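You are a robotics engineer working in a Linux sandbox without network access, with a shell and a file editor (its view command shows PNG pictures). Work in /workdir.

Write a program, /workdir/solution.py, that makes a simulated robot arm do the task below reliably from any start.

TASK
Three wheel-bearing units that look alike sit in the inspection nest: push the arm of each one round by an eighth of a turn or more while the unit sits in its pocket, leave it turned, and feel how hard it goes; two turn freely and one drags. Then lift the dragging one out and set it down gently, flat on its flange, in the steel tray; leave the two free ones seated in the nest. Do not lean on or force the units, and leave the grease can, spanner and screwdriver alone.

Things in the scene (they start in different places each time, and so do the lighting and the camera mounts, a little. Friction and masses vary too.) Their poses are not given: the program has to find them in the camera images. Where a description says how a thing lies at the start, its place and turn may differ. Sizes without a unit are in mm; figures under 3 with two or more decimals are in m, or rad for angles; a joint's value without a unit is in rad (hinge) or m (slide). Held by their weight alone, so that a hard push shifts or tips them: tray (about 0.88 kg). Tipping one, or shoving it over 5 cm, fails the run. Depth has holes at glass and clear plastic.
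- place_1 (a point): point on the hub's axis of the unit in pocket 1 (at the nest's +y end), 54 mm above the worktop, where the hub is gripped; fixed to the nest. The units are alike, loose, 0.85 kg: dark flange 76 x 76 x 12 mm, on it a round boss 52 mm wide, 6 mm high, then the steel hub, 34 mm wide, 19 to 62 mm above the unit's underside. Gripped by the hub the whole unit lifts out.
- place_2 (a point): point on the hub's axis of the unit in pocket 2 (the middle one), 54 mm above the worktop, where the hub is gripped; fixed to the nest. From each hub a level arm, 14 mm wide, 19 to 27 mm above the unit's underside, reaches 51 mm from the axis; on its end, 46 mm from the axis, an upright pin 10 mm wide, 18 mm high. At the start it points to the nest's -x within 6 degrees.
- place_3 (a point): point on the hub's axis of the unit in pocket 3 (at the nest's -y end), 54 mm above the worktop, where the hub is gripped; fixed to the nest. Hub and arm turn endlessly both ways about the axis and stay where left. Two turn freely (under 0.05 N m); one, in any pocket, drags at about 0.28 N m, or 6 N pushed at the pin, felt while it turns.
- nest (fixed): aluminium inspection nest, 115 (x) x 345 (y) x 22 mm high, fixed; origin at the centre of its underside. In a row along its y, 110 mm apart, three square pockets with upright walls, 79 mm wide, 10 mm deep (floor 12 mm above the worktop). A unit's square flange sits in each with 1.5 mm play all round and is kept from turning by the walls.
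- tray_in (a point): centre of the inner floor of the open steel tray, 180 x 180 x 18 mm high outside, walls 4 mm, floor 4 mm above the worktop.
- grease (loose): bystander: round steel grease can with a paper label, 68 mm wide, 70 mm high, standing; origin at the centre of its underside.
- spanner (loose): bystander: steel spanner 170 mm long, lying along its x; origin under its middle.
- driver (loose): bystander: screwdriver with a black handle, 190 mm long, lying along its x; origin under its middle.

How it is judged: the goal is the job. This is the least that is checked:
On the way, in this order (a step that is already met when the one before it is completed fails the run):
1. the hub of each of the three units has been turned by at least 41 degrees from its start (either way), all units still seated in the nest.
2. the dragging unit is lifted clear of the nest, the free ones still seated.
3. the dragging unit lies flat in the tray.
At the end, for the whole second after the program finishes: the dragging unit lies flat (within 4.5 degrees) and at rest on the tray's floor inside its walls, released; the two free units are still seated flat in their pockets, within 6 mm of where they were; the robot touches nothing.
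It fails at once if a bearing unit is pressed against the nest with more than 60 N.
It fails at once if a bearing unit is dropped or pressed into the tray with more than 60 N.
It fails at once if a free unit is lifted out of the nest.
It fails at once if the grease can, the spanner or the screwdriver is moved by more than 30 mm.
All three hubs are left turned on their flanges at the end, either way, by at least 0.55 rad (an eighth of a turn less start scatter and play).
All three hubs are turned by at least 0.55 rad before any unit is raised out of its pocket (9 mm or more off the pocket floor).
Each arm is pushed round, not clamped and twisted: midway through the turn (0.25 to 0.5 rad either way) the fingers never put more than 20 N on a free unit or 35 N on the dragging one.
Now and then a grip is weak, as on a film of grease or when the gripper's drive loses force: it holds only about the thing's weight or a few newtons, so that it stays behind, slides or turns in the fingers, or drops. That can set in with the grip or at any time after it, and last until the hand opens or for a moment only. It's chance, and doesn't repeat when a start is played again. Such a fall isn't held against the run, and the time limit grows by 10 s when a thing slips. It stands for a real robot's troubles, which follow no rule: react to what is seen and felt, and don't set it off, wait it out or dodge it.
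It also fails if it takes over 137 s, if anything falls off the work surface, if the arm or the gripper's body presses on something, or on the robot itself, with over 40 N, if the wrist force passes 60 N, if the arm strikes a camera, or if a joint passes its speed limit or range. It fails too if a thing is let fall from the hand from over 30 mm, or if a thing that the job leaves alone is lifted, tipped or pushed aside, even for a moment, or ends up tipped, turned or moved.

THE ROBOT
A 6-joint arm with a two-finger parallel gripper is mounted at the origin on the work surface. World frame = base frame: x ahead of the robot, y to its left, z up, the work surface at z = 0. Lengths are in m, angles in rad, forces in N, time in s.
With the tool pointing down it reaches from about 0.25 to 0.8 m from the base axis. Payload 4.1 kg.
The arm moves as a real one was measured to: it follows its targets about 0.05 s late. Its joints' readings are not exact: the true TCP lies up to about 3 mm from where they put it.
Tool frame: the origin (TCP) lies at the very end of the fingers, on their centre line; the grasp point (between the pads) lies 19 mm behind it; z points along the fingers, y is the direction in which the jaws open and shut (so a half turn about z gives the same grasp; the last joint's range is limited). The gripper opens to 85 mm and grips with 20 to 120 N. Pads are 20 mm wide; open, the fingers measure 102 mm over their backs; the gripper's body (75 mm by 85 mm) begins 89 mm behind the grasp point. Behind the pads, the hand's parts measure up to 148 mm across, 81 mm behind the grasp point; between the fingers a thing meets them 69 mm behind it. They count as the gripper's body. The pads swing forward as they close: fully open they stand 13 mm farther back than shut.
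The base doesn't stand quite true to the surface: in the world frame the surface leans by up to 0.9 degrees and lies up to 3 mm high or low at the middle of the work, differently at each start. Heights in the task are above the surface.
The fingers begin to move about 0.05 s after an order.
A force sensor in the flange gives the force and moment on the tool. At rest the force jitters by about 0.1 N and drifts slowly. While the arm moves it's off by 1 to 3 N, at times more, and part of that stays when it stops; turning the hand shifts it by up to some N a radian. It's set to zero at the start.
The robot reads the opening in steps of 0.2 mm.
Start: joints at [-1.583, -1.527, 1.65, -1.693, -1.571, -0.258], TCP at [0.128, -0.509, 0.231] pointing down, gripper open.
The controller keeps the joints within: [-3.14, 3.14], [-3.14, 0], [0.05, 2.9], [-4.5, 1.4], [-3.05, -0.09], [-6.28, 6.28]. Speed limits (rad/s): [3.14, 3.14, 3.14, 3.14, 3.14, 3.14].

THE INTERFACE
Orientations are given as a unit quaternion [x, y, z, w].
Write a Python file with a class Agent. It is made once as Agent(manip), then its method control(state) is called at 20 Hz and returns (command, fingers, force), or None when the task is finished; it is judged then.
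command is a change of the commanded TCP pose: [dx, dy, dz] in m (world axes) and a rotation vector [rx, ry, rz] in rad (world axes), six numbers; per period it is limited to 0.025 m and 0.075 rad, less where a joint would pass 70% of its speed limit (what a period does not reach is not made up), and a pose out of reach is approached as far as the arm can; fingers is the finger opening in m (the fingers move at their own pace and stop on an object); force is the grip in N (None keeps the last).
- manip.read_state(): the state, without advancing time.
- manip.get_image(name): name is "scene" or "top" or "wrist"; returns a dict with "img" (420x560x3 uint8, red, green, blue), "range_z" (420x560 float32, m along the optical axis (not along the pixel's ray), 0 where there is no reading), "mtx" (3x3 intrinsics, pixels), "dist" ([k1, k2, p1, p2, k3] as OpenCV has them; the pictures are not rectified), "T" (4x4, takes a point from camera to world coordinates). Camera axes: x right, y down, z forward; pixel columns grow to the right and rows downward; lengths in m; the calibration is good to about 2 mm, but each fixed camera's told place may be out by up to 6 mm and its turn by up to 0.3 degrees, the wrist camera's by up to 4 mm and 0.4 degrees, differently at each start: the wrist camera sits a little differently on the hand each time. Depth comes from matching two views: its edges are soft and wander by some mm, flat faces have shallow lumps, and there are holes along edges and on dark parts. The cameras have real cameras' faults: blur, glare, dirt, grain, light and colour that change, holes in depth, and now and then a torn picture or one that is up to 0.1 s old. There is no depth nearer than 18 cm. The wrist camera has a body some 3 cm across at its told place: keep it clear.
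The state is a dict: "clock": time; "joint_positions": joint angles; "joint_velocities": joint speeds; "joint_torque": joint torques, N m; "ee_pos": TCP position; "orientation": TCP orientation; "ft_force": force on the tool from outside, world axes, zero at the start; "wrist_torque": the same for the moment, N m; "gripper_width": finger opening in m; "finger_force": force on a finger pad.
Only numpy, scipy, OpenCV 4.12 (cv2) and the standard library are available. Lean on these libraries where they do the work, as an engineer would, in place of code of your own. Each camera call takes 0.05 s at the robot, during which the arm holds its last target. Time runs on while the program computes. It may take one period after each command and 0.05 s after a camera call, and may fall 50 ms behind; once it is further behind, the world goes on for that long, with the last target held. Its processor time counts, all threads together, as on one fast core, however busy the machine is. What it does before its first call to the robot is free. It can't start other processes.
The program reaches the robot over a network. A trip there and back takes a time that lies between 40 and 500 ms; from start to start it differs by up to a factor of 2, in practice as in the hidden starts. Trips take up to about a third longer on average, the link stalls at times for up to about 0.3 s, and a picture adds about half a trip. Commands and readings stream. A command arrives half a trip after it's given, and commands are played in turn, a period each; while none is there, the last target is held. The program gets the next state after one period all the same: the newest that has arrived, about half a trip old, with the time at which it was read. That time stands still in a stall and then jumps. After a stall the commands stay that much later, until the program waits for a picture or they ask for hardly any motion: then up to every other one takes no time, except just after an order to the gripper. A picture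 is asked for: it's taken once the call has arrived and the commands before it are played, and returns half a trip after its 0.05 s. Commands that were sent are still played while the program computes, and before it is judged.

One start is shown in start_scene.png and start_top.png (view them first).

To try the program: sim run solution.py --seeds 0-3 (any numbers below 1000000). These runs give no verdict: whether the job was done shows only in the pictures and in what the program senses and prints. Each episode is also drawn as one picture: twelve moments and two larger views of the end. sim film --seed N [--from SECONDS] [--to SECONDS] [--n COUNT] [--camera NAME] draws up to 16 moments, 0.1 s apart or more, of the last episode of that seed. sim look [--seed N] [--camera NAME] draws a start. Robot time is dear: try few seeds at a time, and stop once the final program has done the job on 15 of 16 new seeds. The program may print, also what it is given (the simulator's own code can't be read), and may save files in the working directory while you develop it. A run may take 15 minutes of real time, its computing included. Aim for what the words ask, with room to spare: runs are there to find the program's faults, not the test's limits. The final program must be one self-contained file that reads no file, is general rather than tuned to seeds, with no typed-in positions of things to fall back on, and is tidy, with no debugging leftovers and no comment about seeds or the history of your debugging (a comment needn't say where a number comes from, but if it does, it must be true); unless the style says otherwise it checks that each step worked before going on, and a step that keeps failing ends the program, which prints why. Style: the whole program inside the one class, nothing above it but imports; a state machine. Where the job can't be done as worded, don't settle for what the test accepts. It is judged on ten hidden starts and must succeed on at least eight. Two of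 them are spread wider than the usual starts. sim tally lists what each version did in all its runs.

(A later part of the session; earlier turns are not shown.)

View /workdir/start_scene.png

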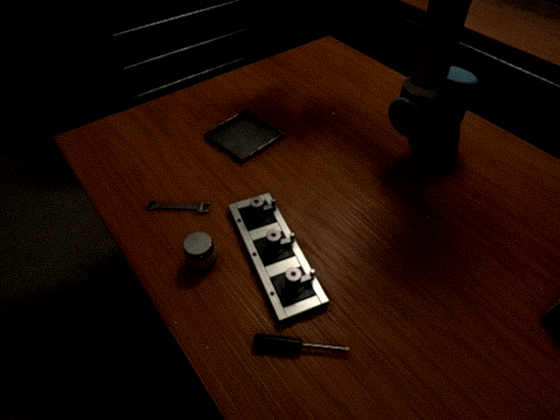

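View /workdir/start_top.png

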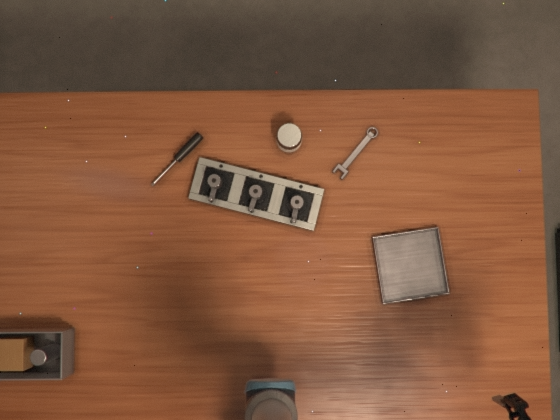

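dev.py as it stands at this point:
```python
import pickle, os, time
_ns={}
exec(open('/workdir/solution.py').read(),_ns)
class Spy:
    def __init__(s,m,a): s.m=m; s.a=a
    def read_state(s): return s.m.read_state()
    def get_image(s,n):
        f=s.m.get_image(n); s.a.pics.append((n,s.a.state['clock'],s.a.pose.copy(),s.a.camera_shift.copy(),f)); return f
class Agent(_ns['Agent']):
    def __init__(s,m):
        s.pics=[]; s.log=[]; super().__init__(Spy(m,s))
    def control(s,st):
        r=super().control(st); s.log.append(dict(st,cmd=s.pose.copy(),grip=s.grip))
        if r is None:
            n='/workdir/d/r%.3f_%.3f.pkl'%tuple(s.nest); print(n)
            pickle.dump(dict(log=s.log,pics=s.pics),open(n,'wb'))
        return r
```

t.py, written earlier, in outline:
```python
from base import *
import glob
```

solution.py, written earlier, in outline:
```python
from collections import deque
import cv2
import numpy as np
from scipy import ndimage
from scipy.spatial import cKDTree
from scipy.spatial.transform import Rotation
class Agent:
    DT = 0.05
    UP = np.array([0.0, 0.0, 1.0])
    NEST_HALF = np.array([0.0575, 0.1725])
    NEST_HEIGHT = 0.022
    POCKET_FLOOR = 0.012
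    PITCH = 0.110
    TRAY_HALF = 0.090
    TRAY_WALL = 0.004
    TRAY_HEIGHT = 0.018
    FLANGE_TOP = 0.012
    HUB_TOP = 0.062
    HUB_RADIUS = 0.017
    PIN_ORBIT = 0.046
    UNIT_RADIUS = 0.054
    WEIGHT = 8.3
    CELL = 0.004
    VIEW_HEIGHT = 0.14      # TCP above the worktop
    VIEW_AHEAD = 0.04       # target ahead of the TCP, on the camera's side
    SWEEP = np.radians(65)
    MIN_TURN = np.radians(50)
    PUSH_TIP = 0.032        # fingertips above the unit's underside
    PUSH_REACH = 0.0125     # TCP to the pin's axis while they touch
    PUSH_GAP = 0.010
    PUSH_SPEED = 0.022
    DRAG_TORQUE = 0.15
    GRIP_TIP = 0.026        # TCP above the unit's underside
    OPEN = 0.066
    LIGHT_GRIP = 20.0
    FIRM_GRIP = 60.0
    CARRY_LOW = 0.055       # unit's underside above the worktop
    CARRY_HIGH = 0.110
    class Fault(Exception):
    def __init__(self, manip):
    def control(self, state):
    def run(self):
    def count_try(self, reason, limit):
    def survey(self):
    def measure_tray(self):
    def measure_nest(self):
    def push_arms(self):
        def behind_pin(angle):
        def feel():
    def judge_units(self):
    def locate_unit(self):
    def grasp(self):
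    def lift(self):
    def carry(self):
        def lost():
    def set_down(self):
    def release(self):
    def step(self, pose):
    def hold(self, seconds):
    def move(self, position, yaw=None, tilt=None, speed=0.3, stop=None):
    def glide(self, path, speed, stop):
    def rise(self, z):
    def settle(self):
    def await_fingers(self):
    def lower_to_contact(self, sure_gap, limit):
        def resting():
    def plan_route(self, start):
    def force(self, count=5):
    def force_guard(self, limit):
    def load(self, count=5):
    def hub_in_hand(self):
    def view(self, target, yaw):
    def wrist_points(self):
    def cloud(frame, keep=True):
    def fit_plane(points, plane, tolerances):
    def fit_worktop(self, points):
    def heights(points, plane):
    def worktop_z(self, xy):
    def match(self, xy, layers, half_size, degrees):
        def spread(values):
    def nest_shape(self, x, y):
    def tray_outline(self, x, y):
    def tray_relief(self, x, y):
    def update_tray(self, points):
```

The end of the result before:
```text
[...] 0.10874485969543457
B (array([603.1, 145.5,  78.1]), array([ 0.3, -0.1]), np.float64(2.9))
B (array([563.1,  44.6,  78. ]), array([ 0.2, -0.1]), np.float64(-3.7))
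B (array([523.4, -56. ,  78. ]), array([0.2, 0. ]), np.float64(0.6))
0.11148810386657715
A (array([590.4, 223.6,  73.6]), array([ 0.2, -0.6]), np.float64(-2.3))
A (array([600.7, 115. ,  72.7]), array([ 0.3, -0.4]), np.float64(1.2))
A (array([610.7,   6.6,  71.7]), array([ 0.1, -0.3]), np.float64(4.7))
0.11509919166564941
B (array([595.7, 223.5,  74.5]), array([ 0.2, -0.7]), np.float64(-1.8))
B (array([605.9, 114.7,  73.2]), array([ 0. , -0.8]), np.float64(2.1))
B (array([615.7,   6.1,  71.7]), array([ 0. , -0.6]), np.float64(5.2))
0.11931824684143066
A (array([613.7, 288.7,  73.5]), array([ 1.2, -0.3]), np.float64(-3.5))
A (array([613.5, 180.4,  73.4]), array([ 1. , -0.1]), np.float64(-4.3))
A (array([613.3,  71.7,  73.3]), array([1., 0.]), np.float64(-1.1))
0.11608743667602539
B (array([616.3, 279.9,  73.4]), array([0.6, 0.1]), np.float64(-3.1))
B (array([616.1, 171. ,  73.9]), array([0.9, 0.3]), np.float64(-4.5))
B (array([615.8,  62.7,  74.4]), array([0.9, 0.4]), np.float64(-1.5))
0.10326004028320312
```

```bash
cd /workdir; sim run dev.py --seeds 0
cat > p.py <<'E'
import sys,pickle
from t import plot,np
L=pickle.load(open(sys.argv[1],'rb'))['log']
if len(sys.argv)>2: L=[l for l in L if float(sys.argv[2])<l['clock']<float(sys.argv[3])]
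t=[l['clock'] for l in L]; g=lambda k:np.array([l[k] for l in L])
plot([(t,g('ft_force'),'F'),(t,g('wrist_torque'),'M'),(t,np.c_[g('ee_pos')[:,2],g('cmd')[:,2]],'z'),(t,g('gripper_width'),'w'),(t,np.c_[g('finger_force'),g('grip')],'ff')],'a.png',W=1800)
E
python3 p.py $(ls -t d/r*|head -1)
```

View /workdir/a.png

```text
seed 0: ran (72.19 s, 0.56 s of it while the program computed)
  peaks (forces smoothed over 0.04 s; joint_speed as a share of its limit): {'wrist_N': 20.86, 'joint_speed': 0.45}
  printed:
       0.0 s  survey
              nest [0.57  0.053] (0.76), tray [ 0.434 -0.323] (0.79)
       0.0 s  measure_tray
              tray [ 0.43  -0.323] (0.86)
       3.0 s  measure_nest
      10.2 s  push_arms
              unit 1: 0.037 N m
      19.5 s  push_arms
              unit 2: 0.337 N m
      28.0 s  push_arms
              unit 3: 0.046 N m
      36.5 s  judge_units
              arms turned by [64. 62. 64.] degrees
              unit 2 drags
      37.7 s  locate_unit
      40.0 s  grasp
      46.2 s  lift
      50.7 s  carry
      57.0 s  set_down
              53.1 mm above the floor, tilted 0.9 degrees
      67.2 s  release
      68.9 s  locate_unit
              tray [ 0.426 -0.322] (0.66)
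              4 mm from the tray's centre, -0.1 mm above its floor, tilted 1.0 degrees
    Done: the dragging unit lies flat in the tray.
    /workdir/d/r0.562_0.046.pkl
seed 0 drawn, picture: /workdir/pics/film_10_0.png
1 run
```

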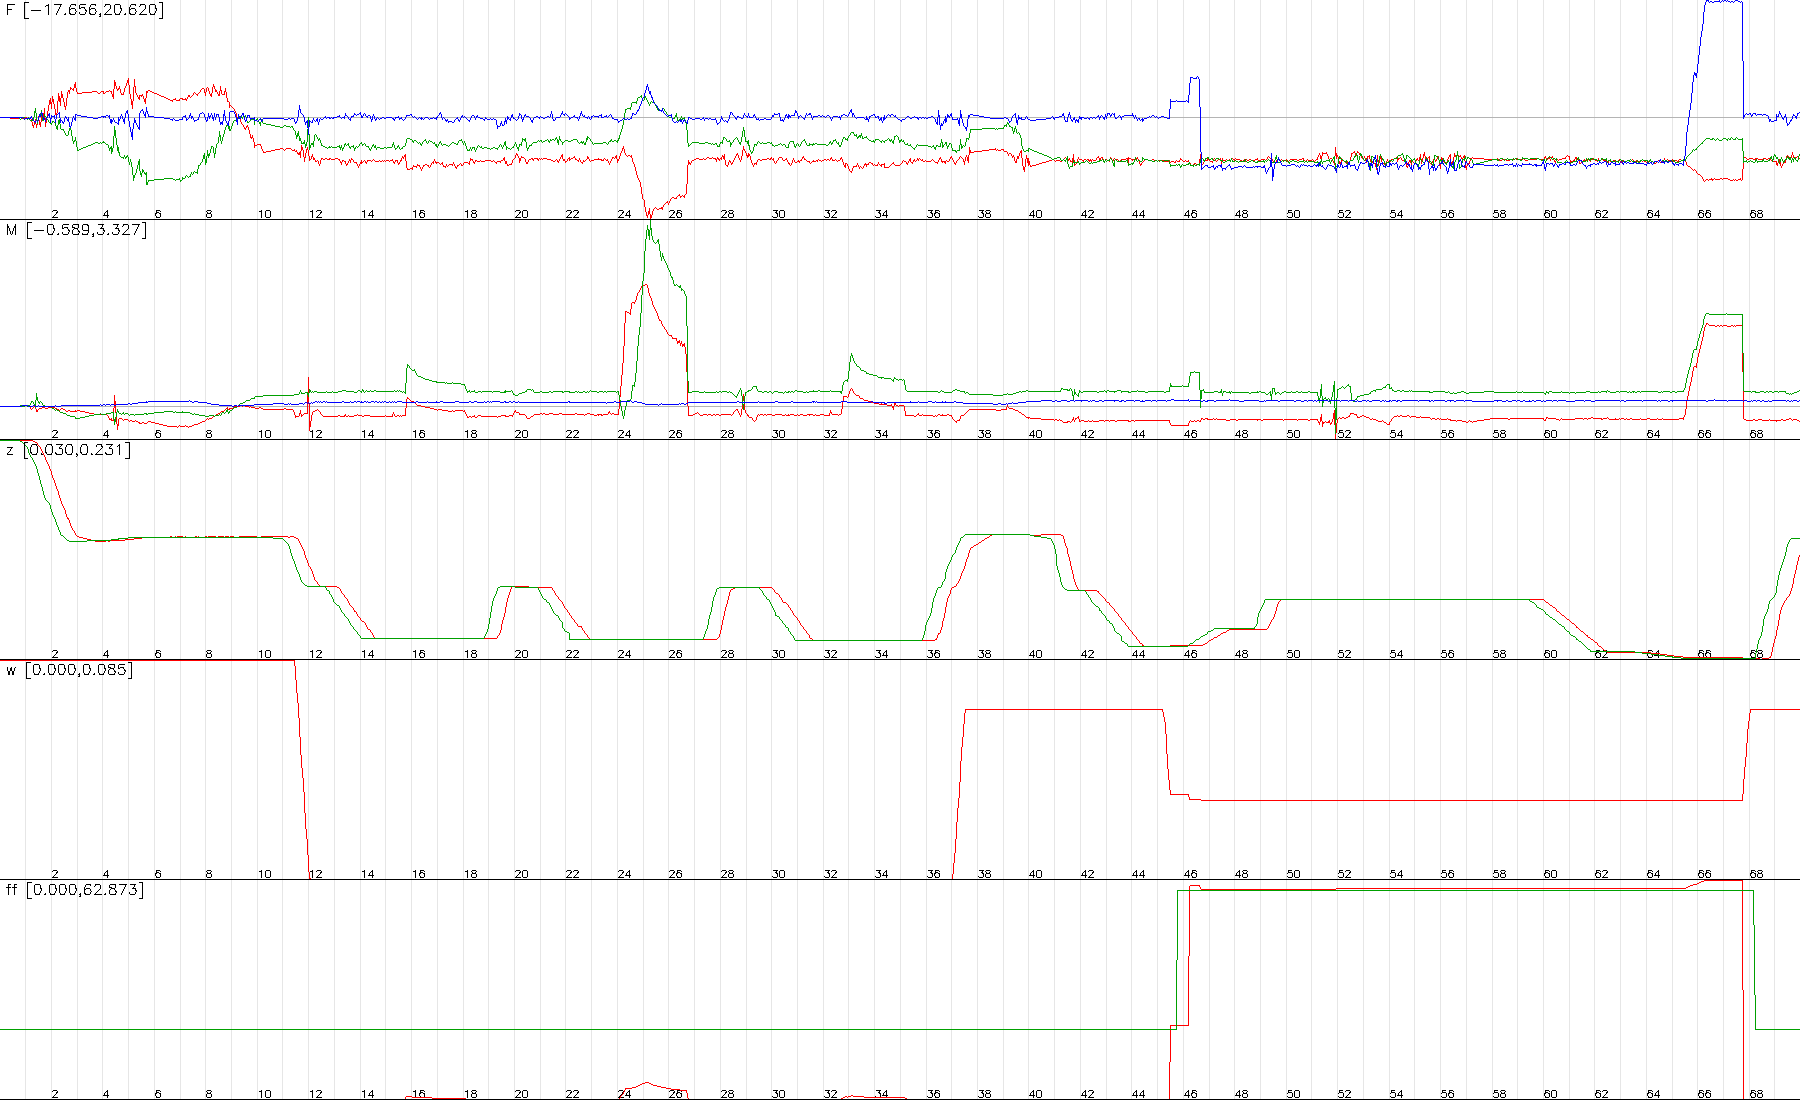

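```bash
cd /workdir; python3 - <<'E'
import pickle,numpy as np
np.set_printoptions(precision=2,suppress=True,linewidth=150)
L=pickle.load(open('d/r0.562_0.046.pkl','rb'))['log']
z=[l for l in L if 22.8<l['clock']<23.4]; f0=np.mean([l['ft_force'] for l in z],0); m0=np.mean([l['wrist_torque'] for l in z],0)
from solution import Agent
for l in L:
    if 23.6<l['clock']<26.8 and round(l['clock']*20)%2==0:
        R=Agent.orientation(l['cmd']).inv()
        print(round(l['clock'],2),R.apply(l['ee_pos']-z[0]['ee_pos'])*1e3,R.apply(l['ft_force']-f0),R.apply(l['wrist_torque']-m0),round(l['finger_force'],1))
for l in L:
    if 64.8<l['clock']<66.4: print(round(l['clock'],2),round(l['ee_pos'][2]*1e3,2),round(l['cmd'][2]*1e3,2),l['ft_force'])
E
sim film --seed 0 --from 23.5 --to 27 --n 8 --camera wrist
```

View /workdir/pics/film_10_0.png

```text
23.62 [-0.01  0.01  3.81] [-0.04  0.52  0.03] [-0. -0.  0.] 0.0
23.68 [-0.02  0.25  3.81] [-0.92 -0.12 -0.2 ] [ 0.05 -0.01  0.01] 0.0
23.72 [0.   0.98 3.78] [-0.52 -0.08 -0.48] [ 0.01 -0.   -0.  ] 0.0
23.81 [0.01 3.05 3.78] [ 0.33 -0.05  0.26] [ 0.02  0.   -0.  ] 0.0
23.9 [-0.02  5.01  3.82] [ 0.2  -0.2   0.38] [ 0.01 -0.01 -0.01] 0.0
24.0 [0.03 7.25 3.75] [-0.53  0.01  0.42] [ 0. -0. -0.] 0.0
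24.23 [-1.03 11.72  3.81] [ 2.69 -2.77  0.35] [ 0.94  0.63 -0.01] 1.6
24.4 [-2.47 13.9   3.86] [ 1.41 -5.63  0.35] [ 1.78  0.43 -0.01] 3.0
24.5 [-2.48 13.93  3.84] [ 1.43 -5.45  0.35] [ 1.74  0.42 -0.03] 2.9
24.5 [-2.48 13.93  3.84] [ 1.43 -5.45  0.35] [ 1.74  0.42 -0.03] 2.9
24.6 [-3.1  15.06  3.85] [ 0.79 -6.78 -0.69] [ 2.    0.2  -0.01] 3.3
24.78 [-4.69 18.72  3.9 ] [-1.91 -7.71 -1.08] [ 2.23 -0.34 -0.01] 3.7
24.88 [-5.57 20.71  3.99] [-2.9  -8.43 -2.24] [ 2.4  -0.88 -0.  ] 4.0
24.99 [-6.33 22.92  4.03] [-5.56 -8.13 -3.19] [ 2.57 -1.51  0.02] 4.4
25.11 [-7.06 25.35  4.09] [-7.62 -9.19 -4.23] [ 2.7  -2.26  0.03] 4.6
25.3 [-7.85 29.51  4.21] [-9.23 -8.38 -4.37] [ 2.56 -2.71  0.03] 4.4
25.42 [-8.04 32.08  4.27] [-7.58 -8.28 -2.56] [ 2.33 -2.35  0.04] 4.0
25.59 [-8.04 35.99  4.32] [-7.85 -6.81 -1.54] [ 2.13 -2.43  0.05] 3.6
25.7 [-7.85 38.36  4.34] [-7.42 -6.58 -1.01] [ 2.   -2.06  0.03] 3.4
25.78 [-7.63 40.19  4.38] [-7.01 -6.99 -0.79] [ 1.94 -2.13  0.04] 3.2
25.78 [-7.63 40.19  4.38] [-7.01 -6.99 -0.79] [ 1.94 -2.13  0.04] 3.2
25.78 [-7.63 40.19  4.38] [-7.01 -6.99 -0.79] [ 1.94 -2.13  0.04] 3.2
25.78 [-7.63 40.19  4.38] [-7.01 -6.99 -0.79] [ 1.94 -2.13  0.04] 3.2
25.99 [-6.77 44.75  4.4 ] [-7.04 -5.84 -0.29] [ 1.76 -1.95  0.04] 2.9
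26.1 [-6.08 47.03  4.34] [-6.08 -5.53 -0.38] [ 1.72 -1.81  0.04] 2.8
26.28 [-4.75 50.85  4.37] [-6.06 -5.92  0.82] [ 1.64 -1.69  0.04] 2.7
26.4 [-3.75 53.19  4.36] [-5.47 -4.8   0.71] [ 1.6  -1.64  0.03] 2.6
26.5 [-2.78 55.18  4.36] [-5.65 -5.39  0.41] [ 1.57 -1.59  0.02] 2.6
26.6 [-1.7  57.14  4.32] [-5.97 -5.32  0.38] [ 1.54 -1.58  0.03] 2.5
26.62 [-1.43 57.59  4.32] [-5.65 -5.08  0.68] [ 1.52 -1.54  0.03] 2.5
26.68 [-0.89 58.41  4.32] [-5.38 -3.99  0.94] [ 1.27 -1.52  0.02] 2.4
26.73 [-0.59 58.09  4.24] [-2.4  -1.76  1.15] [ 0.61 -0.56  0.02] 1.0
26.78 [-0.1  57.39  3.92] [-0.39  0.83  0.18] [-0.02  0.    0.01] 0.0
64.81 33.22 32.22 [-7.22 -7.57 -7.7 ]
64.86 33.09 32.07 [-7.4  -7.62 -7.7 ]
64.95 32.81 31.92 [-7.63 -7.44 -7.5 ]
65.0 32.66 31.77 [-7.32 -7.55 -7.72]
65.03 32.53 31.62 [-7.69 -7.63 -7.99]
65.03 32.53 31.47 [-7.69 -7.63 -7.99]
65.05 32.52 31.32 [-7.67 -7.46 -8.02]
65.1 32.37 31.17 [-7.56 -7.49 -8.24]
65.15 32.22 31.02 [-7.48 -7.75 -7.92]
65.24 31.93 30.87 [-7.58 -7.76 -8.27]
65.29 31.81 30.72 [-7.25 -7.63 -8.02]
65.38 31.59 30.57 [-7.41 -7.39 -7.92]
65.42 31.41 30.42 [-7.45 -7.52 -8.24]
65.46 31.35 30.27 [-7.3  -7.31 -7.9 ]
65.51 31.2 30.12 [-7.45 -7.51 -6.13]
65.56 31.19 29.97 [-8.   -6.98 -3.69]
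65.57 31.14 29.82 [-8.08 -6.89 -3.14]
65.57 31.14 29.67 [-8.08 -6.89 -3.14]
65.74 31.03 29.67 [-8.75 -6.07  3.25]
65.79 31.01 29.67 [-9.07 -5.86  5.34]
65.84 30.99 29.67 [-9.15 -5.49  7.09]
65.88 30.99 29.67 [-9.07 -5.64  7.98]
65.88 30.99 29.67 [-9.07 -5.64  7.98]
65.89 31.02 29.67 [-9.24 -5.46  7.83]
65.94 31.01 29.67 [-9.3  -5.55  7.15]
65.99 30.97 29.67 [-9.63 -5.15  8.7 ]
66.15 30.88 29.67 [-10.17  -4.43  14.86]
66.17 30.87 29.67 [-10.33  -4.44  15.51]
66.22 30.86 29.67 [-10.78  -4.12  17.33]
66.27 30.83 29.67 [-11.06  -3.87  19.5 ]
66.35 30.79 29.67 [-10.74  -3.53  20.62]
picture: /workdir/pics/part_0_0.png
```

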